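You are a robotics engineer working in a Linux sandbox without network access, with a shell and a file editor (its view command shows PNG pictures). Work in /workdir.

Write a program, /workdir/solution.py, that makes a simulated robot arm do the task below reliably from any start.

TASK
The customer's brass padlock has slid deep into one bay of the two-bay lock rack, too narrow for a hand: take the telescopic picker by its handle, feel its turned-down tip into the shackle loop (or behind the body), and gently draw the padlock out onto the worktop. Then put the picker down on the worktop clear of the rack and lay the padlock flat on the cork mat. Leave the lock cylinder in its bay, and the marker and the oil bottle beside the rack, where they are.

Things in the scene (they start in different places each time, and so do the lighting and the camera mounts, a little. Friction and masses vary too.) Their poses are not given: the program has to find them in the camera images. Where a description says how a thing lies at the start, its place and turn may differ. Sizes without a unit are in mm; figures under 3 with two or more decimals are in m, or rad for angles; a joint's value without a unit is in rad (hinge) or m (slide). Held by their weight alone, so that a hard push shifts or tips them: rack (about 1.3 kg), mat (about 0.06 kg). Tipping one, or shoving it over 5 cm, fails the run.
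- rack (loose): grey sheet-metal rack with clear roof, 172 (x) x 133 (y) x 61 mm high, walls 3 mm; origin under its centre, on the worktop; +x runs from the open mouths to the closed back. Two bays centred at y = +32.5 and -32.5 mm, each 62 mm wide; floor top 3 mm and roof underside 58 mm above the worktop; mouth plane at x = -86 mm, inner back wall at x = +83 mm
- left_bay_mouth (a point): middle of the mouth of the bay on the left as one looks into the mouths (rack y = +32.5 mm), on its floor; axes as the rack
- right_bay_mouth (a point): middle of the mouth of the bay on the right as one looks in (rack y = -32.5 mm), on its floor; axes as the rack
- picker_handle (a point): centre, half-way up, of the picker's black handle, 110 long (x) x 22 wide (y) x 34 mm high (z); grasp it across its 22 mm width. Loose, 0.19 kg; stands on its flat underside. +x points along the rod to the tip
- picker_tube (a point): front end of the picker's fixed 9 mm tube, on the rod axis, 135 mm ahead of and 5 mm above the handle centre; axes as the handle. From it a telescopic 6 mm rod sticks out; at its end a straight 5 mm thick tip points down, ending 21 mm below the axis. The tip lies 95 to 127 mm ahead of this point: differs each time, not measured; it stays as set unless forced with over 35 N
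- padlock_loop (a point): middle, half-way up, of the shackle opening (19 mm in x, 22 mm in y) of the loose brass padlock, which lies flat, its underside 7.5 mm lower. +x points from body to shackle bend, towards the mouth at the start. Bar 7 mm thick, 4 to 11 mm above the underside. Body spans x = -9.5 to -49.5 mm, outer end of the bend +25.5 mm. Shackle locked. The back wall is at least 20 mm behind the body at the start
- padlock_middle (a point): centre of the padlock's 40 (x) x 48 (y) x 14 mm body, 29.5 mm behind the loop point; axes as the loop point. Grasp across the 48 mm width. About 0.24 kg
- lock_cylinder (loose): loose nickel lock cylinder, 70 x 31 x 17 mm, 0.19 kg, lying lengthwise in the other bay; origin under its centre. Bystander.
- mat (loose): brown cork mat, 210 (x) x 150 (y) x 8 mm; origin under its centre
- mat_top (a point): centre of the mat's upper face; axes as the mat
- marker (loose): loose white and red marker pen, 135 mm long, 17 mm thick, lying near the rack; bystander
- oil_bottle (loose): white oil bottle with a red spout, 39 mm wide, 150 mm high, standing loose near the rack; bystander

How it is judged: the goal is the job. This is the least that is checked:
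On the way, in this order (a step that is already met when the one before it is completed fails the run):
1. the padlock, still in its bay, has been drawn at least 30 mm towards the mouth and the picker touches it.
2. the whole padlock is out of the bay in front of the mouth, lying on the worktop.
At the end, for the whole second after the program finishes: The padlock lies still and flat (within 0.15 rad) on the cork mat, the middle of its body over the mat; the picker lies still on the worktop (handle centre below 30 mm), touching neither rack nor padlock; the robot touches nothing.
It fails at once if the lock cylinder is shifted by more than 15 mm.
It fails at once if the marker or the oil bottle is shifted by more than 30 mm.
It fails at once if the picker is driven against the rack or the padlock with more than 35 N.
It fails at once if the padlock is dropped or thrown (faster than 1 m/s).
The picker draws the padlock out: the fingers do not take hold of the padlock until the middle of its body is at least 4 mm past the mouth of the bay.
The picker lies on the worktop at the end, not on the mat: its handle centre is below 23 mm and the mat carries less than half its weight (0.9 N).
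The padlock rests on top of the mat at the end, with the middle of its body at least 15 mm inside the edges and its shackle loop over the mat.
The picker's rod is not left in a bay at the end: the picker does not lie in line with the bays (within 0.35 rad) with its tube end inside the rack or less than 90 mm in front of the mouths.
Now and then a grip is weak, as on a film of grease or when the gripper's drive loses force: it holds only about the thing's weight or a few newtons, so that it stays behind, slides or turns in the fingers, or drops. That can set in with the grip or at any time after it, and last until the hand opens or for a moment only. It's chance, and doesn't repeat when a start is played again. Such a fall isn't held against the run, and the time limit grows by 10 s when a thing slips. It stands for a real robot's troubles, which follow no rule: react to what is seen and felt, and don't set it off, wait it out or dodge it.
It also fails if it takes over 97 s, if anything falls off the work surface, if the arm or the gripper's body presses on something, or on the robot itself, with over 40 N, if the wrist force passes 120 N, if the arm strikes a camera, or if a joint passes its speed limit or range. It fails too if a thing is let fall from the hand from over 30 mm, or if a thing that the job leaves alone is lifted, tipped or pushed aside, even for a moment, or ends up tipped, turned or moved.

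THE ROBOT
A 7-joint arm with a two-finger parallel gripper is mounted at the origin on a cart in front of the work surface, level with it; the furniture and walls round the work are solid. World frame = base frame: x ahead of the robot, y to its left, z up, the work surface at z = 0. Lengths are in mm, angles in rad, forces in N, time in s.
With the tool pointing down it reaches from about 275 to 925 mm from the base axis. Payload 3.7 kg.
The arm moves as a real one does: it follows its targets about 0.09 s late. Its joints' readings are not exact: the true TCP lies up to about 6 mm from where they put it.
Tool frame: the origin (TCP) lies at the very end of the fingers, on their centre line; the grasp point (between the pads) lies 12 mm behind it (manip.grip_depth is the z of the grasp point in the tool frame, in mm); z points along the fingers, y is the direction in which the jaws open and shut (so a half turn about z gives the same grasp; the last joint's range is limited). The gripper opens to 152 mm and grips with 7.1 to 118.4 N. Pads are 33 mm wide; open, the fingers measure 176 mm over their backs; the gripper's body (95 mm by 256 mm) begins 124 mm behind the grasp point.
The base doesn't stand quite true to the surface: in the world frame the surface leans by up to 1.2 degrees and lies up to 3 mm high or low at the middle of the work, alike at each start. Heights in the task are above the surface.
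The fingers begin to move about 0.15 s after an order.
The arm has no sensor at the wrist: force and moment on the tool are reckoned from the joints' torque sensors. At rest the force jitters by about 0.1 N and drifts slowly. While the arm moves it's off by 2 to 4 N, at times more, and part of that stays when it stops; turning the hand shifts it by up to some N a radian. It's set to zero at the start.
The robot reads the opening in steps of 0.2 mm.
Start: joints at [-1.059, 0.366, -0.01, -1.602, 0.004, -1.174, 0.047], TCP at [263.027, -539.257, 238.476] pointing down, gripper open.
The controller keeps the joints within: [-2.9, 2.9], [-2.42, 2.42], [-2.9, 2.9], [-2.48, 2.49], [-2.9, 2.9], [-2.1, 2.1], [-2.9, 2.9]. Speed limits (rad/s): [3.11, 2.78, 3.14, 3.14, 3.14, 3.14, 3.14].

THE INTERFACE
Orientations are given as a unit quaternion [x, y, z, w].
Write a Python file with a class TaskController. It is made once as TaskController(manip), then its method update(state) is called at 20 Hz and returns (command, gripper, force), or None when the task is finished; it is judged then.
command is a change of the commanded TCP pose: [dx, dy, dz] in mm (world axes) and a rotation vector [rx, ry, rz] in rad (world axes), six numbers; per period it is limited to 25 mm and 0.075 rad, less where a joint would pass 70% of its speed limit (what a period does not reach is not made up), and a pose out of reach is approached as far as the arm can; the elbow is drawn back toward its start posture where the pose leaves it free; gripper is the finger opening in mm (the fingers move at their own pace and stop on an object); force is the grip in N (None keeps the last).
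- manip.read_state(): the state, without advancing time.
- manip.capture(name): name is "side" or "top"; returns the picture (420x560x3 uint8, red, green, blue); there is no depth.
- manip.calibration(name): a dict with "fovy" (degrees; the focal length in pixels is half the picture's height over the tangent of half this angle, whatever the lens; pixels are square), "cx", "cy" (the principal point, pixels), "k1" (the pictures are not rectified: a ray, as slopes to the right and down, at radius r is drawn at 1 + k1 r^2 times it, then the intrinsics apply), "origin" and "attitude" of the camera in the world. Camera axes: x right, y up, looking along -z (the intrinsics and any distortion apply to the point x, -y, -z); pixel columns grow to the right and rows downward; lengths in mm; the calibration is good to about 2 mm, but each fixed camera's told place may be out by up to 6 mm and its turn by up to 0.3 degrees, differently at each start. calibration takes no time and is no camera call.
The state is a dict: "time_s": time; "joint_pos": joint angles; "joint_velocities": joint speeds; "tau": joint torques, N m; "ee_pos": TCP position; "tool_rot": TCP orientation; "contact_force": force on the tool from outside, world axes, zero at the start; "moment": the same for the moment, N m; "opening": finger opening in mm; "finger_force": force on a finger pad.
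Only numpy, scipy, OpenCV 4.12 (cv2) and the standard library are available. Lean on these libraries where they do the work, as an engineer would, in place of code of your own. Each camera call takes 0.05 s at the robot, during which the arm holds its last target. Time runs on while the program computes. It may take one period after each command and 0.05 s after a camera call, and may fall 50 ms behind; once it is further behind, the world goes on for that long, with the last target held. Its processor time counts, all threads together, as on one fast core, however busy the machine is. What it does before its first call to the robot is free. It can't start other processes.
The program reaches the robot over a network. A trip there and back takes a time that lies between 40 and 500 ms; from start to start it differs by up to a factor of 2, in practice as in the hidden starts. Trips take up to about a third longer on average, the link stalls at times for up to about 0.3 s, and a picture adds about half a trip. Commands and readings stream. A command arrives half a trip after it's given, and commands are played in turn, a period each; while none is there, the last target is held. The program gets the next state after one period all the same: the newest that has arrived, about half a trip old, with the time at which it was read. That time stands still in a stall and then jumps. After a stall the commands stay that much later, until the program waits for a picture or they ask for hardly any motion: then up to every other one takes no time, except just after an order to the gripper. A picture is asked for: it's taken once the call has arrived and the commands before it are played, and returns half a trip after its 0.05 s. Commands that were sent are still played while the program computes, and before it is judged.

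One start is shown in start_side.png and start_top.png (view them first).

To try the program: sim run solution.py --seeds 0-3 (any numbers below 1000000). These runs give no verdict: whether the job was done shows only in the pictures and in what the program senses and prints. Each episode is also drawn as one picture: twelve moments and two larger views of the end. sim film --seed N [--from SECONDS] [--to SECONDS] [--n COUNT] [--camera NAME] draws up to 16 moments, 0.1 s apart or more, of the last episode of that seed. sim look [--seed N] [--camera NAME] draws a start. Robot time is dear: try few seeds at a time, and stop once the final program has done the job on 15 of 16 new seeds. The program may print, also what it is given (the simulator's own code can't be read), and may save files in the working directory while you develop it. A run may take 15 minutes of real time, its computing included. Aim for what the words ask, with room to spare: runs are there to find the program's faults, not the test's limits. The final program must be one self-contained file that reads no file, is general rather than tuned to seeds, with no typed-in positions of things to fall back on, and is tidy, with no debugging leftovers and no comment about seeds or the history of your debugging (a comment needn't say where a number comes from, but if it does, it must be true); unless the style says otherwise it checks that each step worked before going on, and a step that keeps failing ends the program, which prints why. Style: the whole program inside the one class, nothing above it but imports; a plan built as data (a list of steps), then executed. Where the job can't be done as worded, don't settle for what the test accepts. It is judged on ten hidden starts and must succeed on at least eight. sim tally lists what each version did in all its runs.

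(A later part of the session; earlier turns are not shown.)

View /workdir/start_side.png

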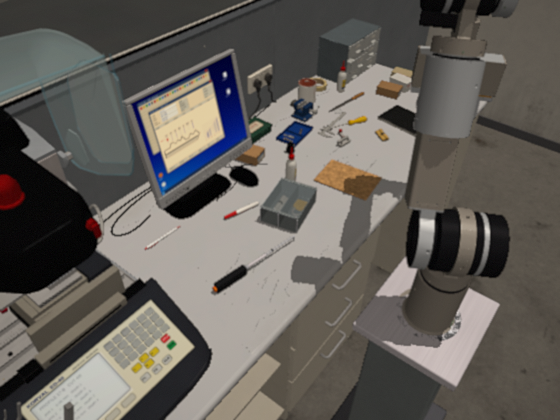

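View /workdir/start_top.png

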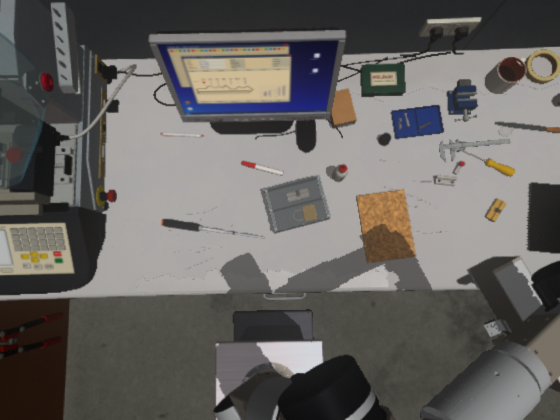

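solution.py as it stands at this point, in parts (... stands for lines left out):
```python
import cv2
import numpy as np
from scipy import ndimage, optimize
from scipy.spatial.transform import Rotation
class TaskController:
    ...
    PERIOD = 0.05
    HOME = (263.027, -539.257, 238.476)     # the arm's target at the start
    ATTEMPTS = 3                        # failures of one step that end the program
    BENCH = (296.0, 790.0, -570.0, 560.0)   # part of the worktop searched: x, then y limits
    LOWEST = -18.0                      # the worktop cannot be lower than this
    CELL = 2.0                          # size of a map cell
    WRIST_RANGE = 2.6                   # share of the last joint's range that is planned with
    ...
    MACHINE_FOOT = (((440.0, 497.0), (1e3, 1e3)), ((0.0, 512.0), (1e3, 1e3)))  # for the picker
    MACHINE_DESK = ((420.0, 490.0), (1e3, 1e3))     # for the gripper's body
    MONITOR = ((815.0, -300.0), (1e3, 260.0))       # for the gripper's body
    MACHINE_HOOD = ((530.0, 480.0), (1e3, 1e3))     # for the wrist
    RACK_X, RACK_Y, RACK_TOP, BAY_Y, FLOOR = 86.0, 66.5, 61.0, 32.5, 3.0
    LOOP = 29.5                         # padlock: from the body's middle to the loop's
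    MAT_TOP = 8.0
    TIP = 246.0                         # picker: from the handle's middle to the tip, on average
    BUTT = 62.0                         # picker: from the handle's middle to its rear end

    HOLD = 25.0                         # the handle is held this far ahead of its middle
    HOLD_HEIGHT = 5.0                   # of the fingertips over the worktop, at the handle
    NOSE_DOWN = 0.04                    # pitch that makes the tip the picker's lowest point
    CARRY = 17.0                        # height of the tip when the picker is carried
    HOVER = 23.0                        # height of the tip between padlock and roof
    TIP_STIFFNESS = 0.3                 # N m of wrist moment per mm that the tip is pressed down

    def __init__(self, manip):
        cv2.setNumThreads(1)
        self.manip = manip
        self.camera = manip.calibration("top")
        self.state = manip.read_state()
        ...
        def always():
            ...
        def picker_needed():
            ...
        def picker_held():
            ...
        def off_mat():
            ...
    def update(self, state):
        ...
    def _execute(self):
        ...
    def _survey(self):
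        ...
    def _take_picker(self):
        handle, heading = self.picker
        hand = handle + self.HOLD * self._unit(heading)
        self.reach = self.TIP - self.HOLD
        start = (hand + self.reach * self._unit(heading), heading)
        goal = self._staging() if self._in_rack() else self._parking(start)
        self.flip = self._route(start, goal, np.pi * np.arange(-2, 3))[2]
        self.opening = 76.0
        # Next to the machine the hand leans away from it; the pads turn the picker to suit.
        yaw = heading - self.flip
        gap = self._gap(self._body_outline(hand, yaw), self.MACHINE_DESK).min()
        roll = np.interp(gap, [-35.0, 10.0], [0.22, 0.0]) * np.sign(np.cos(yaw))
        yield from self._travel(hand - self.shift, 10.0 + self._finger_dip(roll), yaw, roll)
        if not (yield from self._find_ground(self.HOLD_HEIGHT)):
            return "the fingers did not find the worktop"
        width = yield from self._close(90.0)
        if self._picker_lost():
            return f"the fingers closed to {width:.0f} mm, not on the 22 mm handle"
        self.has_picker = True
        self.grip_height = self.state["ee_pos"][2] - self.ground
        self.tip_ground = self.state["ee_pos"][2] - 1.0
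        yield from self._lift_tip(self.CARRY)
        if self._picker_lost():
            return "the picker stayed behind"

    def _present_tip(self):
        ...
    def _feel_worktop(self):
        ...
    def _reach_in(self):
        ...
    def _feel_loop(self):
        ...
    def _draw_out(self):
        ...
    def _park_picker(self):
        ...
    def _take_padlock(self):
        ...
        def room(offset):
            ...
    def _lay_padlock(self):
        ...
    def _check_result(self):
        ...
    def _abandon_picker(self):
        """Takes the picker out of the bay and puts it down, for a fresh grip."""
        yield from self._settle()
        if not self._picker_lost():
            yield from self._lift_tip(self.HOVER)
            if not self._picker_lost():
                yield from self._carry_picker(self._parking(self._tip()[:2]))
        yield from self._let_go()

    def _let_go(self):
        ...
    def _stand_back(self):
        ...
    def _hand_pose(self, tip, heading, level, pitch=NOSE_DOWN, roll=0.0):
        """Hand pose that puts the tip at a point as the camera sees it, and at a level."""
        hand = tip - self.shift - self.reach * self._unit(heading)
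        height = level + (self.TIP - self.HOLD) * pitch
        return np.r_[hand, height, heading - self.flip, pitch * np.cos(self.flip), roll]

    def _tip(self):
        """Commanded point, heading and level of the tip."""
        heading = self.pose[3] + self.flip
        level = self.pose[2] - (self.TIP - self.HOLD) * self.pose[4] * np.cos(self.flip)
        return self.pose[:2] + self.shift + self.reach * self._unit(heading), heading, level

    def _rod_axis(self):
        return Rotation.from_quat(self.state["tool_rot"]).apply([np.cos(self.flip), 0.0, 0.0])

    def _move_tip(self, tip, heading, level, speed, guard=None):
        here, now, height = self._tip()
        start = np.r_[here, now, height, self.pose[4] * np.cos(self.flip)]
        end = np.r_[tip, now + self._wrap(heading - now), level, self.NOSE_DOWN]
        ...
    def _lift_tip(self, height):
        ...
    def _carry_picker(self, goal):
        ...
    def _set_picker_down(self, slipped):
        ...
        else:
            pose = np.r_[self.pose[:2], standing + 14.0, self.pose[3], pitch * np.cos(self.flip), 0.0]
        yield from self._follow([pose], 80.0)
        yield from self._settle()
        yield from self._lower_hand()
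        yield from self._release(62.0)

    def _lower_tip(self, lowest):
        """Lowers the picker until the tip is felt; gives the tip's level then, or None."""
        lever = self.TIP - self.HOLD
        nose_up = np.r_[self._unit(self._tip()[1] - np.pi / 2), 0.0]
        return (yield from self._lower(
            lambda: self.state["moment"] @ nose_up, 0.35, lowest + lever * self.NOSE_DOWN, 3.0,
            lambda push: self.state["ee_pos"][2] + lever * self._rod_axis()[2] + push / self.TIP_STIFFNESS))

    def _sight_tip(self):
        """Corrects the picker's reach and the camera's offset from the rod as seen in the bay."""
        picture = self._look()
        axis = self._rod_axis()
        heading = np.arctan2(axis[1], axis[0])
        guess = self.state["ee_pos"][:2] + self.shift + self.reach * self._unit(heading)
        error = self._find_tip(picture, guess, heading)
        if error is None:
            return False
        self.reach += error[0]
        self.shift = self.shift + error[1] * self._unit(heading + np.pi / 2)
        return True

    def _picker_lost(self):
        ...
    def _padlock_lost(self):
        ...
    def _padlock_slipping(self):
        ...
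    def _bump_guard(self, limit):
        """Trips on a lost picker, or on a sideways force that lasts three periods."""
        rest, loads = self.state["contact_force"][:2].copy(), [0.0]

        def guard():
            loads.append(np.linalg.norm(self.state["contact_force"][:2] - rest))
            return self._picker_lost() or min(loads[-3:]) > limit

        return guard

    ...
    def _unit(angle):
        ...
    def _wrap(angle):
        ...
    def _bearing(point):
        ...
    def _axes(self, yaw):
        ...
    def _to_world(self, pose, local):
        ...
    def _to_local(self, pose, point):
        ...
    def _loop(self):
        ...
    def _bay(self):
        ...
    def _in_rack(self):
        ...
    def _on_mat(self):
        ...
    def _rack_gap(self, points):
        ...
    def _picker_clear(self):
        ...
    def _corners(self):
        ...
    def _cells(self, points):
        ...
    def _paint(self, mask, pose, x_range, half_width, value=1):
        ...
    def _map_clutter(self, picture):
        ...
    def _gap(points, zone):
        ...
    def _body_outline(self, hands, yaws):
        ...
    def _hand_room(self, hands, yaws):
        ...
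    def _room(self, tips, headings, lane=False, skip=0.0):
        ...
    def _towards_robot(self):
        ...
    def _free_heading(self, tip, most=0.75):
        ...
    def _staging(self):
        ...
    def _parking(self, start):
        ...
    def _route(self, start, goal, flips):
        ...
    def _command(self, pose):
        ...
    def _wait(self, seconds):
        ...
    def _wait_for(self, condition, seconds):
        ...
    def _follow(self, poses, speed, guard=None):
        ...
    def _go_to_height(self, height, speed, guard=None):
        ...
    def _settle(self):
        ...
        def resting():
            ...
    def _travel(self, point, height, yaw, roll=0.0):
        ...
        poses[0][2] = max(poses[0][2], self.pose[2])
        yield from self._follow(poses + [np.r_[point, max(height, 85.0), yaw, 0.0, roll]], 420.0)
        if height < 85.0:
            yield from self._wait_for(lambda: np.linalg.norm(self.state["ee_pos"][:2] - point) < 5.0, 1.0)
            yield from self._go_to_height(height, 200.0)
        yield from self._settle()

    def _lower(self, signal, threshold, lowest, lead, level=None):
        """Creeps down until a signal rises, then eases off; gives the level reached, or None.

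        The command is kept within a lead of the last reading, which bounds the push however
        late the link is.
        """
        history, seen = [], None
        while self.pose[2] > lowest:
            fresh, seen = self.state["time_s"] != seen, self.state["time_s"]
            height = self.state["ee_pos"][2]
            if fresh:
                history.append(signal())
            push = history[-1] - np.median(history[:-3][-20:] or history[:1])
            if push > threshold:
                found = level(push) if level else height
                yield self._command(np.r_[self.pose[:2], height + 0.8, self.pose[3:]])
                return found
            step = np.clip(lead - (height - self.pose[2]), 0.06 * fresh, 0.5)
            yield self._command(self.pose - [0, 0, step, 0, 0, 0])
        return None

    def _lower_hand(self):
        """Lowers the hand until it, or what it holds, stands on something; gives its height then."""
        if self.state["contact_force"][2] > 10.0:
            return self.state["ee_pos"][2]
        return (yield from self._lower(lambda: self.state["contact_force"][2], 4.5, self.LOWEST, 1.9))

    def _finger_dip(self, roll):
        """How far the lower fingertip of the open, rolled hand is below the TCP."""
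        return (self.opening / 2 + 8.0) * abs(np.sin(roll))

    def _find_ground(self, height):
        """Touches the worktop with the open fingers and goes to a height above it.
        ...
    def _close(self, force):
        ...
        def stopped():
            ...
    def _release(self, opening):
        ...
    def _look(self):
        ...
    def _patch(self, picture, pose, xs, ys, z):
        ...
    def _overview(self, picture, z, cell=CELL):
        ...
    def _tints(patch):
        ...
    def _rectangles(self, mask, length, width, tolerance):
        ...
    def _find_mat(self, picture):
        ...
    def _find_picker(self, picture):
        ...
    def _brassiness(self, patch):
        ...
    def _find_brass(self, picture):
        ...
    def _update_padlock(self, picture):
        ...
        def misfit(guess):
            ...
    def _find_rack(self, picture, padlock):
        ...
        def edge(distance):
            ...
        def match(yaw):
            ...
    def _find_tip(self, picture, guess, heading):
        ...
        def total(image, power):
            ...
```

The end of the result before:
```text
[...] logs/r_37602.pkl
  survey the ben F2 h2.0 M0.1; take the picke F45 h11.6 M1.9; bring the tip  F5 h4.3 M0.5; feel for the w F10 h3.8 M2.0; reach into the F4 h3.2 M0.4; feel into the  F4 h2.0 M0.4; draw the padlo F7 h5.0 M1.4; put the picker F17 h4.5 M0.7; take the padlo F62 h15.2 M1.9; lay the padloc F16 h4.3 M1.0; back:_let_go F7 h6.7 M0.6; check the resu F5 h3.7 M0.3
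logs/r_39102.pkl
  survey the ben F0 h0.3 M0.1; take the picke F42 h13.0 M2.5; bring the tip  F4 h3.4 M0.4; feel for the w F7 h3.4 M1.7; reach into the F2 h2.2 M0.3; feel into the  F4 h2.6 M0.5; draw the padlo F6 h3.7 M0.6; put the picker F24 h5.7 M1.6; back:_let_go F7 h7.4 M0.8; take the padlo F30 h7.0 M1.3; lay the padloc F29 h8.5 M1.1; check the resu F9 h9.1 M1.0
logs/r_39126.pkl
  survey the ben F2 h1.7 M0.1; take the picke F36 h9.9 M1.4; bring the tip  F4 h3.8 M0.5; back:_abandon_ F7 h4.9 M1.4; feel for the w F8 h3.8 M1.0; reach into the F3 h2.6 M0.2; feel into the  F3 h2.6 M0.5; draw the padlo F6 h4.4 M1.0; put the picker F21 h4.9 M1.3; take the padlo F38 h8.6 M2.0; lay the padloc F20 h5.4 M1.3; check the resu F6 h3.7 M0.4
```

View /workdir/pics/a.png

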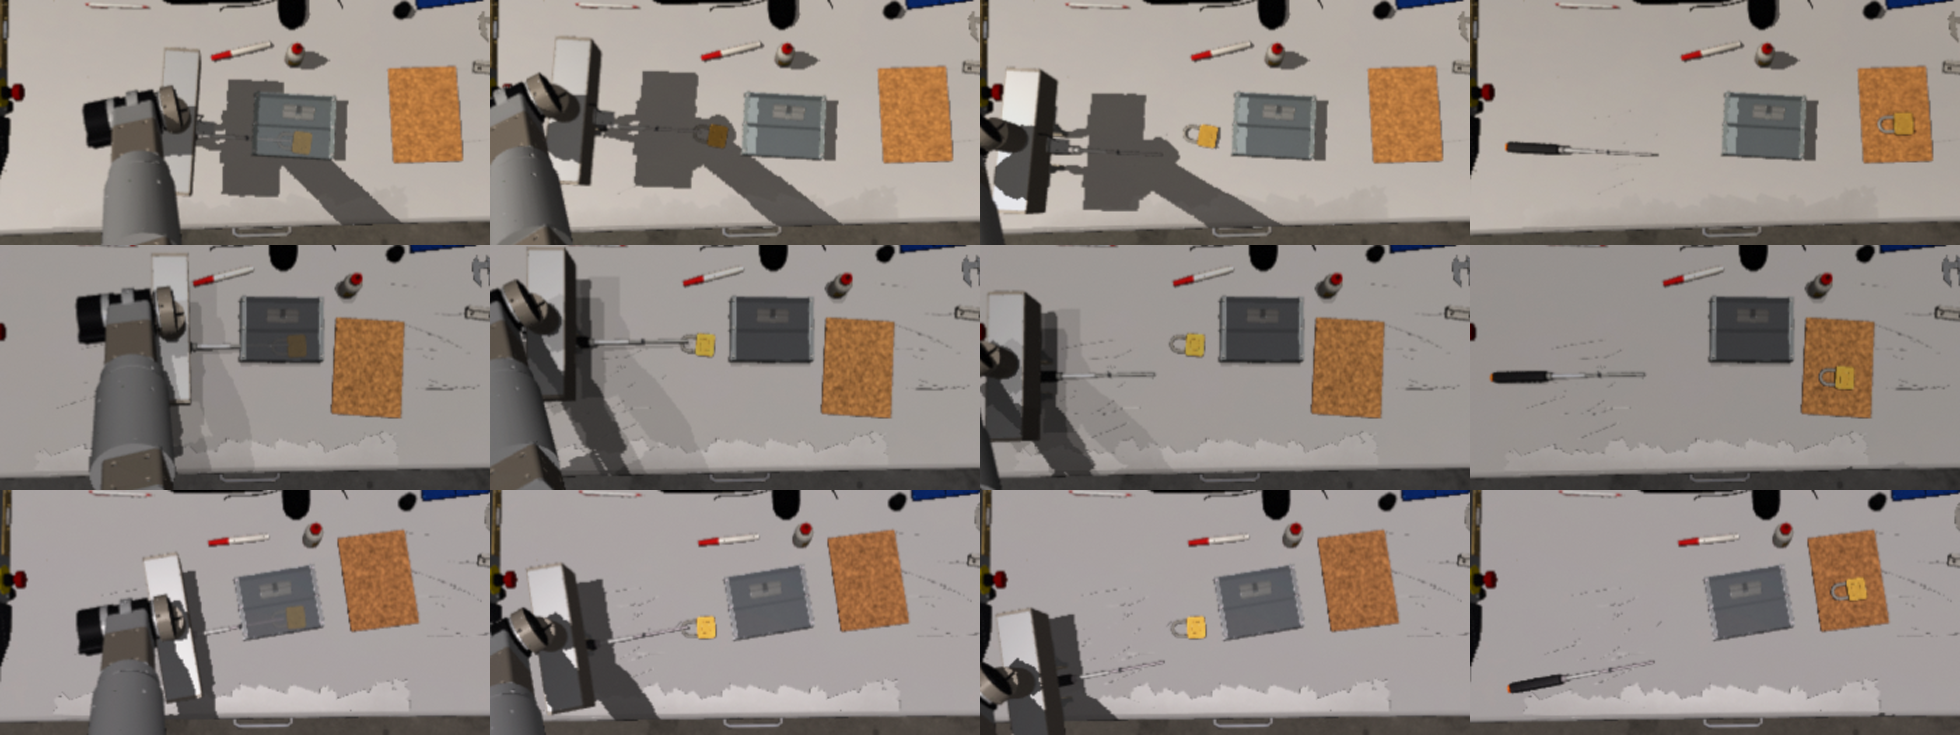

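```bash
cd /workdir; python3 - <<'E'
s=open('/workdir/solution.py').read()
def rep(a,b,n=1):
    global s
    assert s.count(a)==n,(a,s.count(a))
    s=s.replace(a,b)
a=s.index("    def _lower(self"); b=s.index("    def _finger_dip")
s=s[:a]+'''    def _lower(self, signal, threshold, lowest, lead):
        """Creeps down until a signal rises or the hand is pressed, then eases off.

        Gives the state at that moment and the signal's rise, or None if nothing was met.
        The command is kept within a lead of the last reading, which bounds the push however
        late the link is.
        """
        history, seen = [], None
        while self.pose[2] > lowest:
            state = self.state
            fresh, seen, height = state["time_s"] != seen, state["time_s"], state["ee_pos"][2]
            if fresh:
                history.append(signal(state))
            rise = history[-1] - np.median(history[:-3][-20:] or history[:1])
            if rise > threshold or self._pressed():
                yield self._command(np.r_[self.pose[:2], height + 0.8, self.pose[3:]])
                return state, rise
            step = np.clip(lead - (height - self.pose[2]), 0.06 * fresh, 0.5)
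            yield self._command(self.pose - [0, 0, step, 0, 0, 0])
        return None

    def _pressed(self):
        return self.state["contact_force"][2] > 11.0

    def _lower_hand(self):
        """Lowers the hand until it, or what it holds, stands on something; gives its height then."""
        met = yield from self._lower(lambda state: state["contact_force"][2], 4.5, self.LOWEST, 1.7)
        return None if met is None else met[0]["ee_pos"][2]

'''+s[b:]
a=s.index("    def _lower_tip"); b=s.index("    def _sight_tip")
s=s[:a]+'''    def _lower_tip(self, lowest):
        """Lowers the picker until the tip is felt; gives the level of what it met, or None."""
        nose_up = np.r_[self._unit(self._tip()[1] - np.pi / 2), 0.0]
        met = yield from self._lower(lambda state: state["moment"] @ nose_up, self.TIP_TOUCH,
                                     lowest + self.LEVER * self.NOSE_DOWN, 3.0)
        if met is None or met[1] < self.TIP_TOUCH or self._picker_lost():
            return None
        state, push = met
        return state["ee_pos"][2] + self.LEVER * self._rod_axis(state)[2] + push / self.TIP_STIFFNESS

'''+s[b:]
rep('''    def _rod_axis(self):
        return Rotation.from_quat(self.state["tool_rot"])''','''    def _rod_axis(self, state):
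        return Rotation.from_quat(state["tool_rot"])''')
rep("axis = self._rod_axis()","axis = self._rod_axis(self.state)")
s=s.replace("(self.TIP - self.HOLD) *","self.LEVER *").replace("self.reach = self.TIP - self.HOLD","self.reach = self.LEVER")
rep("    HOLD_HEIGHT = 5.0 ","    LEVER = TIP - HOLD                  # from the hand to the tip, until that is measured\n    HOLD_HEIGHT = 5.0 ")
rep("    TIP_STIFFNESS = 0.3 ","    TIP_TOUCH = 0.35                    # N m of wrist moment that count as a touch of the tip\n    TIP_STIFFNESS = 0.3 ")
rep('''"""Trips on a lost picker, or on a sideways force that lasts three periods."""''','''"""Trips on a lost picker, a pressed hand, or a sideways force that lasts three periods."""''')
rep("return self._picker_lost() or min(loads[-3:]) > limit","return self._picker_lost() or self._pressed() or min(loads[-3:]) > limit")
rep('''for a fresh grip."""
        yield from self._settle()
''','''for a fresh grip."""
        yield from self._go_to_height(self.pose[2] + 5.0, 100.0)
        yield from self._settle()
''')
open('/workdir/solution.py','w').write(s)
E
cat solution.py; awk 'length>118' solution.py
```

```text
import cv2
import numpy as np
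from scipy import ndimage, optimize
from scipy.spatial.transform import Rotation


class TaskController:
    """Draws the padlock out of its bay with the picker and lays it on the mat.

    Units are mm, rad, N and s. A hand pose is [x, y, z, yaw, pitch, roll], a thing's
    pose is (xy, yaw). Steps and motions are generators that yield one command per period;
    a step returns None if it worked and otherwise says what went wrong.
    """

    PERIOD = 0.05
    HOME = (263.027, -539.257, 238.476)     # the arm's target at the start
    ATTEMPTS = 3                        # failures of one step that end the program
    BENCH = (296.0, 790.0, -570.0, 560.0)   # part of the worktop searched: x, then y limits
    LOWEST = -18.0                      # the worktop cannot be lower than this
    CELL = 2.0                          # size of a map cell
    WRIST_RANGE = 2.6                   # share of the last joint's range that is planned with

    # Keep-out zones round the fixed furniture, each as its lowest and highest (x, y).
    MACHINE_FOOT = (((440.0, 497.0), (1e3, 1e3)), ((0.0, 512.0), (1e3, 1e3)))  # for the picker
    MACHINE_DESK = ((420.0, 490.0), (1e3, 1e3))     # for the gripper's body
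    MONITOR = ((815.0, -300.0), (1e3, 260.0))       # for the gripper's body
    MACHINE_HOOD = ((530.0, 480.0), (1e3, 1e3))     # for the wrist

    RACK_X, RACK_Y, RACK_TOP, BAY_Y, FLOOR = 86.0, 66.5, 61.0, 32.5, 3.0
    LOOP = 29.5                         # padlock: from the body's middle to the loop's
    MAT_TOP = 8.0
    TIP = 246.0                         # picker: from the handle's middle to the tip, on average
    BUTT = 62.0                         # picker: from the handle's middle to its rear end

    HOLD = 25.0                         # the handle is held this far ahead of its middle
    LEVER = TIP - HOLD                  # from the hand to the tip, until that is measured
    HOLD_HEIGHT = 5.0                   # of the fingertips over the worktop, at the handle
    NOSE_DOWN = 0.04                    # pitch that makes the tip the picker's lowest point
    CARRY = 17.0                        # height of the tip when the picker is carried
    HOVER = 23.0                        # height of the tip between padlock and roof
    TIP_TOUCH = 0.35                    # N m of wrist moment that count as a touch of the tip
    TIP_STIFFNESS = 0.3                 # N m of wrist moment per mm that the tip is pressed down

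    def __init__(self, manip):
        cv2.setNumThreads(1)
        self.manip = manip
        self.camera = manip.calibration("top")
        self.state = manip.read_state()
        yaw = Rotation.from_quat(self.state["tool_rot"]).as_euler("xyz")[2]
        self.pose = np.r_[self.HOME, yaw, 0.0, 0.0]     # commanded hand pose
        self.opening, self.grip = 60.0, 40.0
        self.rack = self.mat = self.padlock = self.picker = None
        self.clutter = None             # map of the things that stay where they are
        self.has_picker = False
        self.flip = 0.0                 # picker heading less hand yaw: a multiple of pi
        self.reach = 0.0                # from the hand to the tip
        self.shift = np.zeros(2)        # where the camera sees a point less where the arm puts it
        self.ground = 0.0               # hand height at which the fingertips meet the worktop
        self.grip_height = 0.0          # of the fingertips over the handle's underside
        self.tip_ground = 0.0           # tip level on the worktop in front of the mouth
        self.tip_floor = 0.0            # tip level on the bay's floor inside the loop
        self.empty_bay = None           # picture taken before the rod goes in

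        def always():
            return True

        def picker_needed():
            return self._in_rack() or not self._picker_clear()

        def picker_held():
            return self.has_picker

        def off_mat():
            return not self._on_mat()

        # Each entry: name, step, when it is needed, and how to back out if it fails.
        # After backing out, the plan starts again with a fresh look at the bench.
        self.plan = [
            ("survey the bench", self._survey, always, self._stand_back),
            ("take the picker", self._take_picker, picker_needed, self._let_go),
            ("bring the tip to the mouth", self._present_tip, self._in_rack, self._abandon_picker),
            ("feel for the worktop", self._feel_worktop, self._in_rack, self._abandon_picker),
            ("reach into the bay", self._reach_in, self._in_rack, self._abandon_picker),
            ("feel into the loop", self._feel_loop, self._in_rack, self._abandon_picker),
            ("draw the padlock out", self._draw_out, self._in_rack, self._abandon_picker),
            ("put the picker down", self._park_picker, picker_held, self._let_go),
            ("take the padlock", self._take_padlock, off_mat, self._let_go),
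            ("lay the padlock on the mat", self._lay_padlock, off_mat, self._let_go),
            ("check the result", self._check_result, always, self._stand_back),
        ]
        self.commands = self._execute()

    def update(self, state):
        self.state = state
        return next(self.commands, None)

    def _execute(self):
        failures = [0] * len(self.plan)
        index = 0
        while index < len(self.plan):
            name, step, needed, back_out = self.plan[index]
            problem = (yield from step()) if needed() else None
            if problem is None:
                index += 1
                continue
            failures[index] += 1
            print(f"{self.state['time_s']:.1f} s: could not {name}: {problem}")
            yield from back_out()
            if failures[index] >= self.ATTEMPTS:
                print(f"Stopped: '{name}' failed {self.ATTEMPTS} times, last because {problem}.")
                return
            index = 0
        print(f"{self.state['time_s']:.1f} s: the padlock is on the mat and the picker is down.")

    # ------------------------------------------------------------------ steps

    def _survey(self):
        yield from self._wait(self.PERIOD)
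        picture = self._look()
        if self.rack is None:
            self.mat = self._find_mat(picture)
            if self.mat is None:
                return "the mat is not in sight"
            brass = self._find_brass(picture)
            self.rack = None if brass is None else self._find_rack(picture, brass)
            if self.rack is None:
                return "no rack with a padlock in it is in sight"
            self.padlock = (brass, self.rack[1] + np.pi)
        if not self._update_padlock(picture):
            return "the padlock is not in sight"
        self.picker = self._find_picker(picture)
        if self.picker is None:
            return "the picker is not in sight"
        if self.clutter is None:
            self.clutter = self._map_clutter(picture)

    def _take_picker(self):
        handle, heading = self.picker
        hand = handle + self.HOLD * self._unit(heading)
        self.reach = self.LEVER
        start = (hand + self.reach * self._unit(heading), heading)
        goal = self._staging() if self._in_rack() else self._parking(start)
        self.flip = self._route(start, goal, np.pi * np.arange(-2, 3))[2]
        self.opening = 76.0
        # Next to the machine the hand leans away from it; the pads turn the picker to suit.
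        yaw = heading - self.flip
        gap = self._gap(self._body_outline(hand, yaw), self.MACHINE_DESK).min()
        roll = np.interp(gap, [-35.0, 10.0], [0.22, 0.0]) * np.sign(np.cos(yaw))
        yield from self._travel(hand - self.shift, 10.0 + self._finger_dip(roll), yaw, roll)
        if not (yield from self._find_ground(self.HOLD_HEIGHT)):
            return "the fingers did not find the worktop"
        width = yield from self._close(90.0)
        if self._picker_lost():
            return f"the fingers closed to {width:.0f} mm, not on the 22 mm handle"
        self.has_picker = True
        self.grip_height = self.state["ee_pos"][2] - self.ground
        self.tip_ground = self.state["ee_pos"][2] - 1.0
        yield from self._lift_tip(self.CARRY)
        if self._picker_lost():
            return "the picker stayed behind"

    def _present_tip(self):
        if not (yield from self._carry_picker(self._staging())):
            return "the picker slipped from the fingers"

    def _feel_worktop(self):
        """Finds the tip's height, and proves that the grip can bear a push on the tip."""
        yield from self._settle()
        tip, heading, _ = self._tip()
        for _ in range(2):
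            start, width = self._tip()[2], self.state["opening"]
            level = yield from self._lower_tip(self.tip_ground - 9.0)
            if level is None or level > start - 2.0:
                return "the tip did not meet the worktop where it should; the picker has slipped"
            self.tip_ground = level
            yield from self._move_tip(tip, heading, level + self.HOVER, 120.0)
            yield from self._settle()
            if abs(self.state["opening"] - width) < 1.0:    # else the push has reseated the handle
                break
        self.empty_bay = self._look()
        if not self._update_padlock(self.empty_bay):
            return "the padlock is not in sight"

    def _reach_in(self):
        """Puts the tip under the clear roof, where the camera can measure the rod."""
        loop = self._to_local(self.rack, self._loop())
        level = self.tip_ground + self.HOVER
        for deeper in (0.0, 18.0):
            inside = self._to_world(self.rack, [max(loop[0] - 5.0, 75.0 - self.RACK_X) + deeper, self._bay()])
            heading = self._free_heading(inside, 0.15)[0]
            if not (yield from self._move_tip(inside, heading, level, 80.0, self._bump_guard(7.0))):
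                return "the picker slipped or met something on the way in"
            yield from self._settle()
            if self._sight_tip():
                return None
        return "the rod is not to be seen in the bay"

    def _feel_loop(self):
        heading, hover = self._tip()[1], self.tip_ground + self.HOVER
        for offset in ([4.0, 0.0], [10.0, 0.0], [-2.0, 0.0]):
            aim = self._to_world(self.padlock, np.add([self.LOOP, 0.0], offset))
            yield from self._move_tip(aim, heading, hover, 60.0)
            yield from self._settle()
            level = yield from self._lower_tip(self.tip_ground - 5.0)
            if level is None:
                return "the tip felt nothing; the picker has slipped"
            if level < self.tip_ground + self.FLOOR + 7.0:
                self.tip_floor = level
                self.tip_ground = min(self.tip_ground, level - self.FLOOR)
                return None
            yield from self._move_tip(aim, heading, hover, 60.0)
        return "the tip keeps landing on top of the padlock"

    def _draw_out(self):
        """The tip skims the bay's floor, then drops to the worktop before the padlock tips."""
        tip, heading, _ = self._tip()
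        start, bay = self._to_local(self.rack, tip), self._bay()
        depth = start[0] + self.RACK_X
        inwards = bay - 10.0 * np.sign(bay)
        for drawn in (100.0, 94.0, 88.0):
            last_heading, room = self._free_heading(self._to_world(self.rack, [-self.RACK_X - drawn, inwards]))
            if room > 28.0:
                break
        step_down = self.tip_ground + self.FLOOR
        poses = []
        for out in np.linspace(-depth, drawn, 60):
            share = (out + depth) / (drawn + depth)
            across = np.interp(out, [min(-depth, -1.0), 0.0, 45.0, drawn], [start[1], bay, bay, inwards])
            level = np.interp(out, [min(-depth, -1.0), 0.0, 4.0, 16.0],
                              [self.tip_floor + 0.5, step_down + 0.5, step_down + 0.5, self.tip_ground - 0.3])
            level = level if depth > 0 else min(level, self.tip_floor)
            point = self._to_world(self.rack, [-self.RACK_X - out, across])
            poses.append(self._hand_pose(point, heading + share * self._wrap(last_heading - heading), level))
        if not (yield from self._follow(poses, 55.0, self._bump_guard(14.0))):
            return "the padlock jammed or the picker slipped"
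        yield from self._settle()
        tip, heading, _ = self._tip()
        slack = tip + 6.0 * self._unit(self.rack[1])
        yield from self._follow([self._hand_pose(slack, heading, self.tip_ground + level)
                                 for level in (2.0, self.HOVER)], 60.0)
        yield from self._settle()
        if not self._update_padlock(self._look()):
            return "the padlock is not in sight"
        if self._in_rack():
            return "the padlock is not clear of the mouth"

    def _park_picker(self):
        before = self.padlock[0]
        if not (yield from self._carry_picker(self._parking(self._tip()[:2]))):
            return "the picker slipped from the fingers"
        yield from self._set_picker_down(slipped=False)
        if not self._update_padlock(self._look()):
            return "the padlock is not in sight"
        if np.linalg.norm(self.padlock[0] - before) > 15.0:
            return "the tip dragged the padlock along"

    def _take_padlock(self):
        self.opening = 68.0
        fingers = np.array([[x, y] for x in (-17.0, 17.0) for y in (-46.0, 46.0)])

        def room(offset):
            return self._rack_gap(self._to_world(self.padlock, fingers + offset)).min()

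        offset = max(([4.0, y] for y in (0.0, -3.0, 3.0, -6.0, 6.0)), key=lambda o: min(room(o), 15.0))
        if room(offset) < 4.0:
            return "it lies too near the rack for the fingers"
        hand = self._to_world(self.padlock, offset) - self.shift
        bearings = [self._bearing(hand), self._bearing(self.mat[0])]
        yaws = self.padlock[1] + np.pi * np.arange(-4, 5)
        yaw = min(yaws, key=lambda y: abs(y - self.pose[3])
                  + 100.0 * (np.abs(np.subtract(bearings, y)).max() > self.WRIST_RANGE - 0.3))
        yield from self._travel(hand, self.ground + 19.0, yaw)
        if not (yield from self._find_ground(2.0)):
            return "the fingers did not find the worktop"
        width = yield from self._close(50.0)
        if abs(width - 48.0) > 3.0:
            return f"the fingers closed to {width:.0f} mm, not on the 48 mm body"
        lifted = yield from self._go_to_height(self.pose[2] + 24.0, 100.0, self._padlock_lost)
        yield from self._settle()
        if not lifted or self._padlock_slipping():
            return "the grip does not hold the padlock"

    def _lay_padlock(self):
        """Carries it low, round the rack, and lays it down with the jaws along the mat."""
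        across = self.mat[1] + np.pi / 2
        yaw = across + np.pi * np.round((self.pose[3] - across) / np.pi)
        if abs(self._bearing(self.mat[0]) - yaw) > self.WRIST_RANGE:
< truncated lines 288-666 >
...nalg.norm(self.state["ee_pos"] - self.pose[:3]) < 2.0
                    and np.abs(self.state["joint_velocities"]).max() < 0.03)

        yield from self._wait(0.2)
        yield from self._wait_for(resting, 0.8)

    def _travel(self, point, height, yaw, roll=0.0):
        """Goes up, round the base and down at the point.

        The way is high over the things round the rack, and low by the machine's hood.
        """
        first = [np.linalg.norm(self.pose[:2]), self._bearing(self.pose[:2]), self.pose[3], self.pose[5]]
        last = [np.linalg.norm(point), self._bearing(point), yaw, roll]
        poses = []
        for radius, bearing, turn, lean in np.linspace(first, last, 20):
            spot = radius * self._unit(bearing)
            cruise = np.interp(spot[1], [0.0, 200.0], [175.0, 85.0])
            poses.append(np.r_[spot, cruise, turn, 0.0, lean])
        poses[0][2] = max(poses[0][2], self.pose[2])
        yield from self._follow(poses + [np.r_[point, max(height, 85.0), yaw, 0.0, roll]], 420.0)
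        if height < 85.0:
            yield from self._wait_for(lambda: np.linalg.norm(self.state["ee_pos"][:2] - point) < 5.0, 1.0)
            yield from self._go_to_height(height, 200.0)
        yield from self._settle()

    def _lower(self, signal, threshold, lowest, lead):
        """Creeps down until a signal rises or the hand is pressed, then eases off.

        Gives the state at that moment and the signal's rise, or None if nothing was met.
        The command is kept within a lead of the last reading, which bounds the push however
        late the link is.
        """
        history, seen = [], None
        while self.pose[2] > lowest:
            state = self.state
            fresh, seen, height = state["time_s"] != seen, state["time_s"], state["ee_pos"][2]
            if fresh:
                history.append(signal(state))
            rise = history[-1] - np.median(history[:-3][-20:] or history[:1])
            if rise > threshold or self._pressed():
                yield self._command(np.r_[self.pose[:2], height + 0.8, self.pose[3:]])
                return state, rise
            step = np.clip(lead - (height - self.pose[2]), 0.06 * fresh, 0.5)
            yield self._command(self.pose - [0, 0, step, 0, 0, 0])
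        return None

    def _pressed(self):
        return self.state["contact_force"][2] > 11.0

    def _lower_hand(self):
        """Lowers the hand until it, or what it holds, stands on something; gives its height then."""
        met = yield from self._lower(lambda state: state["contact_force"][2], 4.5, self.LOWEST, 1.7)
        return None if met is None else met[0]["ee_pos"][2]

    def _finger_dip(self, roll):
        """How far the lower fingertip of the open, rolled hand is below the TCP."""
        return (self.opening / 2 + 8.0) * abs(np.sin(roll))

    def _find_ground(self, height):
        """Touches the worktop with the open fingers and goes to a height above it.

        The joints stick when they reverse, so the hand first lifts well clear.
        """
        level = yield from self._lower_hand()
        if level is None:
            return False
        self.ground = level - self._finger_dip(self.pose[5])
        yield from self._go_to_height(level + 11.0, 150.0)
        if not (yield from self._wait_for(lambda: self.state["ee_pos"][2] > level + 3.0, 2.0)):
            return False
        target = max(self.ground + height, level + 2.0)
        yield from self._go_to_height(target, 40.0)
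        yield from self._wait(0.15)
        yield from self._wait_for(lambda: abs(self.state["ee_pos"][2] - target) < 1.5, 1.2)
        return True

    def _close(self, force):
        """Closes the fingers and gives the opening at which they stop."""
        self.opening, self.grip = 0.0, force
        widths = {}

        def stopped():
            widths[self.state["time_s"]] = self.state["opening"]
            recent = list(widths.values())[-4:]
            return len(recent) == 4 and np.ptp(recent) < 0.5 and recent[0] < 55.0

        yield from self._wait_for(stopped, 2.0)
        return self.state["opening"]

    def _release(self, opening):
        """Opens the fingers and lifts them off whatever they stand on."""
        self.opening, self.grip, self.has_picker = opening, 40.0, False
        yield from self._wait(0.25)
        yield from self._go_to_height(self.pose[2] + 15.0, 120.0)
        yield from self._wait_for(lambda: self.state["opening"] > opening - 4.0, 1.5)

    # ----------------------------------------------------------------- vision

    def _look(self):
        """Picture from above, scaled so that the worktop is neutral and of brightness 1."""
        picture = self.manip.capture("top").astype(np.float32)
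        self.state = self.manip.read_state()
        sample = self._overview(picture, 0.0, 10.0).reshape(-1, 3)
        rank = np.argsort(sample.sum(1))
        return picture / np.median(sample[rank[len(rank) // 2:]], axis=0).astype(np.float32)

    def _patch(self, picture, pose, xs, ys, z):
        """Resamples the picture on a level grid at a height, with rows along the pose's x."""
        flat = self._to_world(pose, np.stack(np.meshgrid(xs, ys, indexing="ij"), -1))
        rays = np.dstack([flat, np.full(flat.shape[:2], z)]) - self.camera["origin"]
        local = rays @ Rotation.from_quat(self.camera["attitude"]).as_matrix()
        slope = local[..., :2] * [1.0, -1.0] / -local[..., 2:]
        focal = picture.shape[0] / 2 / np.tan(np.radians(self.camera["fovy"]) / 2)
        bend = 1.0 + self.camera["k1"] * (slope ** 2).sum(-1, keepdims=True)
        pixels = slope * bend * focal + [self.camera["cx"], self.camera["cy"]]
        return cv2.remap(picture, pixels.astype(np.float32), None, cv2.INTER_LINEAR,
                         borderMode=cv2.BORDER_REPLICATE)

    def _overview(self, picture, z, cell=CELL):
        x0, x1, y0, y1 = self.BENCH
        return self._patch(picture, (np.zeros(2), 0.0), np.arange(x0, x1, cell), np.arange(y0, y1, cell), z)

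    @staticmethod
    def _tints(patch):
        """Brightness, and red and green over blue, which shadows hardly change."""
        red, green, blue = cv2.split(patch)
        grey = (red + green + blue) / 3
        return grey, (red - blue) / (grey + 0.1), (green - blue) / (grey + 0.1)

    def _rectangles(self, mask, length, width, tolerance):
        """Size error and pose of each blob in a map that is about the given size."""
        mask = cv2.morphologyEx(mask.astype(np.uint8), cv2.MORPH_OPEN, np.ones((3, 3), np.uint8))
        for contour in cv2.findContours(mask, cv2.RETR_LIST, cv2.CHAIN_APPROX_SIMPLE)[0]:
            points = contour[:, 0, ::-1] * self.CELL + self.BENCH[::2]
            centre, (a, b), angle = cv2.minAreaRect(points.astype(np.float32))
            error = abs(max(a, b) + self.CELL - length) + abs(min(a, b) + self.CELL - width)
            if error < tolerance:
                yield error, (np.array(centre), np.radians(angle + 90.0 * (b > a)))

    def _find_mat(self, picture):
        warm = self._tints(self._overview(picture, self.MAT_TOP))[1]
        found = [item for least in (0.25, 0.4) for item in self._rectangles(warm > least, 210.0, 150.0, 40.0)]
        return min(found, key=lambda item: item[0])[1] if found else None

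    def _find_picker(self, picture):
        """The dark handle with an orange cap at one end; the rod leaves by the other."""
        grey = self._tints(self._overview(picture, 28.0))[0]
        found = []
        for darkest in np.arange(0.14, 0.7, 0.06):
            for error, (centre, yaw) in self._rectangles(grey < darkest, 109.0, 23.0, 24.0):
                for heading in (yaw, yaw + np.pi):
                    cap = self._patch(picture, (centre, heading), np.arange(-66.0, -49.0, 2.0),
                                      np.arange(-6.0, 7.0, 2.0), 24.0)
                    red, yellow = (tint.mean() for tint in self._tints(cap)[1:])
                    if red > 0.12 and yellow > 0.1 * red:
                        found.append((error, (centre, self._wrap(heading))))
        return min(found, key=lambda item: item[0])[1] if found else None

    def _brassiness(self, patch):
        _, warm, yellow = self._tints(patch)
        return np.minimum(yellow / 0.22, (yellow - 0.5 * warm) / 0.03).clip(0.0, 1.0)

    def _find_brass(self, picture):
        """Middle of the largest patch of brass; the mat is searched only if there is none elsewhere."""
        brass = self._brassiness(self._overview(picture, 15.0))
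        brass[:, int(self._cells(self.MACHINE_HOOD[0])[1]):] = 0.0
        mat = np.zeros(brass.shape, np.uint8)
        self._paint(mat, self.mat, (-112.0, 112.0), 82.0)
        for area in (1 - mat, mat):
            cover = cv2.GaussianBlur(cv2.blur(brass * area, (21, 21)), (0, 0), 2.0)
            if cover.max() > 0.4:
                return np.array(np.unravel_index(cover.argmax(), cover.shape)) * self.CELL + self.BENCH[::2]
        return None

    def _update_padlock(self, picture):
        """Fits the padlock's outline; its yaw is sought near the last known one, and square to that."""
        near = self._find_brass(picture)
        if near is None:
            return False
        grid = np.arange(-60.0, 61.0, self.CELL)
        points = np.stack(np.meshgrid(grid, grid, indexing="ij"), -1).reshape(-1, 2)
        patch = self._patch(picture, (near, 0.0), grid, grid, 15.0)
        x, y = self._to_local(self.rack, near + points).T
        if np.abs(self._to_local(self.rack, near)).max() < 60.0:
            seen, yaws = self._tints(patch)[2].ravel(), [0.0]
        else:
            seen, yaws = self._brassiness(patch).ravel(), [0.0, np.pi / 4, -np.pi / 4, np.pi / 2]
        under_rim = (np.abs(x + self.RACK_X - 5.0) < 11.0) & (np.abs(y) < self.RACK_Y)
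        keep = ~under_rim & (np.linalg.norm(points, axis=1) < 60.0)
        points, seen = points[keep], seen[keep]

        def misfit(guess):
            u, v = self._to_local((guess[:2], guess[2]), points).T
            a, b = np.abs(u) - 16.0, np.abs(v) - 20.0
            edge = np.hypot(a.clip(0), b.clip(0)) + np.maximum(a, b).clip(max=0) - 4.0
            body = 1.0 / (1.0 + np.exp(edge / 1.2))
            bar = np.hypot((u - 37.0).clip(0), v) - 14.5
            model = np.c_[np.ones_like(u), body, np.exp(-bar ** 2 / 14.0) * (u > 0) * (1.0 - body)]
            return model @ np.linalg.solve(model.T @ model, model.T @ seen) - seen

        fits = [optimize.least_squares(misfit, [0.0, 0.0, self.padlock[1] + yaw], x_scale=[1.0, 1.0, 0.03],
                                       max_nfev=10, ftol=1e-3) for yaw in yaws]
        best = min(fits, key=lambda fit: fit.cost).x
        turn = self._wrap(2 * (best[2] - self.padlock[1])) / 2
        self.padlock = (near + best[:2], self.padlock[1] + turn)
        return True

    def _find_rack(self, picture, padlock):
        """Matches the rack's outline, bright rims and dark divider round the padlock."""
        grid = np.arange(-170.0, 171.0, self.CELL)
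        grey, warm, _ = self._tints(self._patch(picture, (padlock, 0.0), grid, grid, self.RACK_TOP))
        layers = (6.0 * warm.clip(-0.08, 0.0), np.log(grey.clip(0.2, 1.0)))
        u, v = np.meshgrid(np.arange(-100.0, 101.0, self.CELL), np.arange(-84.0, 85.0, self.CELL), indexing="ij")
        origin = self.camera["origin"]
        parallax = (origin[:2] - padlock) * self.RACK_TOP / origin[2] / 2
        pivot = (len(grid) // 2,) * 2

        def edge(distance):
            return distance * np.exp(-distance ** 2 / 18.0)

        def match(yaw):
            lean = self._axes(yaw) @ parallax
            ends = np.abs(u - lean[0]) - self.RACK_X - abs(lean[0])
            sides = np.abs(v - lean[1]) - self.RACK_Y - abs(lean[1])
            middle = ((v - lean[1]) / 3.0) ** 2
            rims = edge(np.abs(u) - 77.0) * (np.abs(v) < 60.0)
            walls = (edge(sides) + 1.5 * (middle - 1.0) * np.exp(-middle / 2)) * (np.abs(u) < 72.0)
            turn = cv2.getRotationMatrix2D(pivot, -np.degrees(yaw), 1.0)
            score = sum(cv2.matchTemplate(cv2.warpAffine(layer, turn, layer.shape, borderMode=cv2.BORDER_REPLICATE),
                                          template.astype(np.float32), cv2.TM_CCORR)
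                        for layer, template in zip(layers, (edge(np.maximum(ends, sides)), rims + walls)))
            peak = np.array(np.unravel_index(score.argmax(), score.shape))
            return score.max(), yaw, peak * self.CELL + grid[0] - [u.min(), v.min()]

        coarse = max(map(match, np.arange(0.0, np.pi, 0.07)), key=lambda item: item[0])[1]
        score, yaw, offset = max(map(match, coarse + np.arange(-0.05, 0.051, 0.01)), key=lambda item: item[0])
        if score < 200.0 or abs(abs(offset[1]) - self.BAY_Y) > 12.0:
            return None
        # The padlock lies deep, so the closed back is the end nearer to it.
        return self._to_world((padlock, yaw), offset), self._wrap(yaw + np.pi * (offset[0] > 0))

    def _find_tip(self, picture, guess, heading):
        """Offset of the tip from a guess, along and across the rod, or None.

        A thin bar of one colour is fitted to what has changed since the bay was empty.
        Rows that are sunlit, or in which the light has changed, count for little.
        """
        depth = self._to_local(self.rack, guess)[0] + self.RACK_X
        us, vs = np.arange(max(18.0 - depth, -66.0), 54.0, 1.5), np.arange(-33.0, 33.1, 1.5)
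        now, before = (self._patch(image, (guess, heading), us, vs, self.HOVER + 21.0)
                       for image in (picture, self.empty_bay))
        change = now - before * np.median(now / before.clip(0.05), axis=(0, 1))
        light = ndimage.median_filter(change, (1, 15, 1))
        change = (change - light).clip(-0.15, 0.15)
        behind = now - change
        floor = ndimage.median_filter(np.maximum(now, before)[:, 10:-10, 2], (1, 9)).max(1)
        relit = (np.abs(light[:, 10:-10]).max((1, 2)) > 0.04) | (floor > 1.15 * np.percentile(floor, 40))
        weight = np.where(ndimage.binary_dilation(relit, iterations=2), 0.03, 1.0)[:, None, None]
        ends, lines = np.arange(-44.0, 44.1, 0.5), np.arange(-24.0, 24.1, 0.5)
        along = 1.0 / (1.0 + np.exp((us - ends[:, None] - 0.5) / 1.2))
        across = 0.85 * np.exp(-(vs - lines[:, None]) ** 2 / 16.0)

        def total(image, power):
            return along ** power @ (weight * image).transpose(2, 0, 1) @ across.T ** power

        colour = total(change, 1) + total(behind, 2)
        explained = (colour ** 2 / total(np.ones_like(change), 2)
                     - 2 * total(change * behind, 1) - total(behind ** 2, 2)).sum(0)
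        end, line = np.unravel_index(explained.argmax(), explained.shape)
        nearby = np.abs(vs - lines[line]) < 9.0
        if explained.max() < 0.25 * (weight * change ** 2)[:, nearby].sum() or end in (0, len(ends) - 1):
            return None
        return np.array([ends[end], lines[line]])
```

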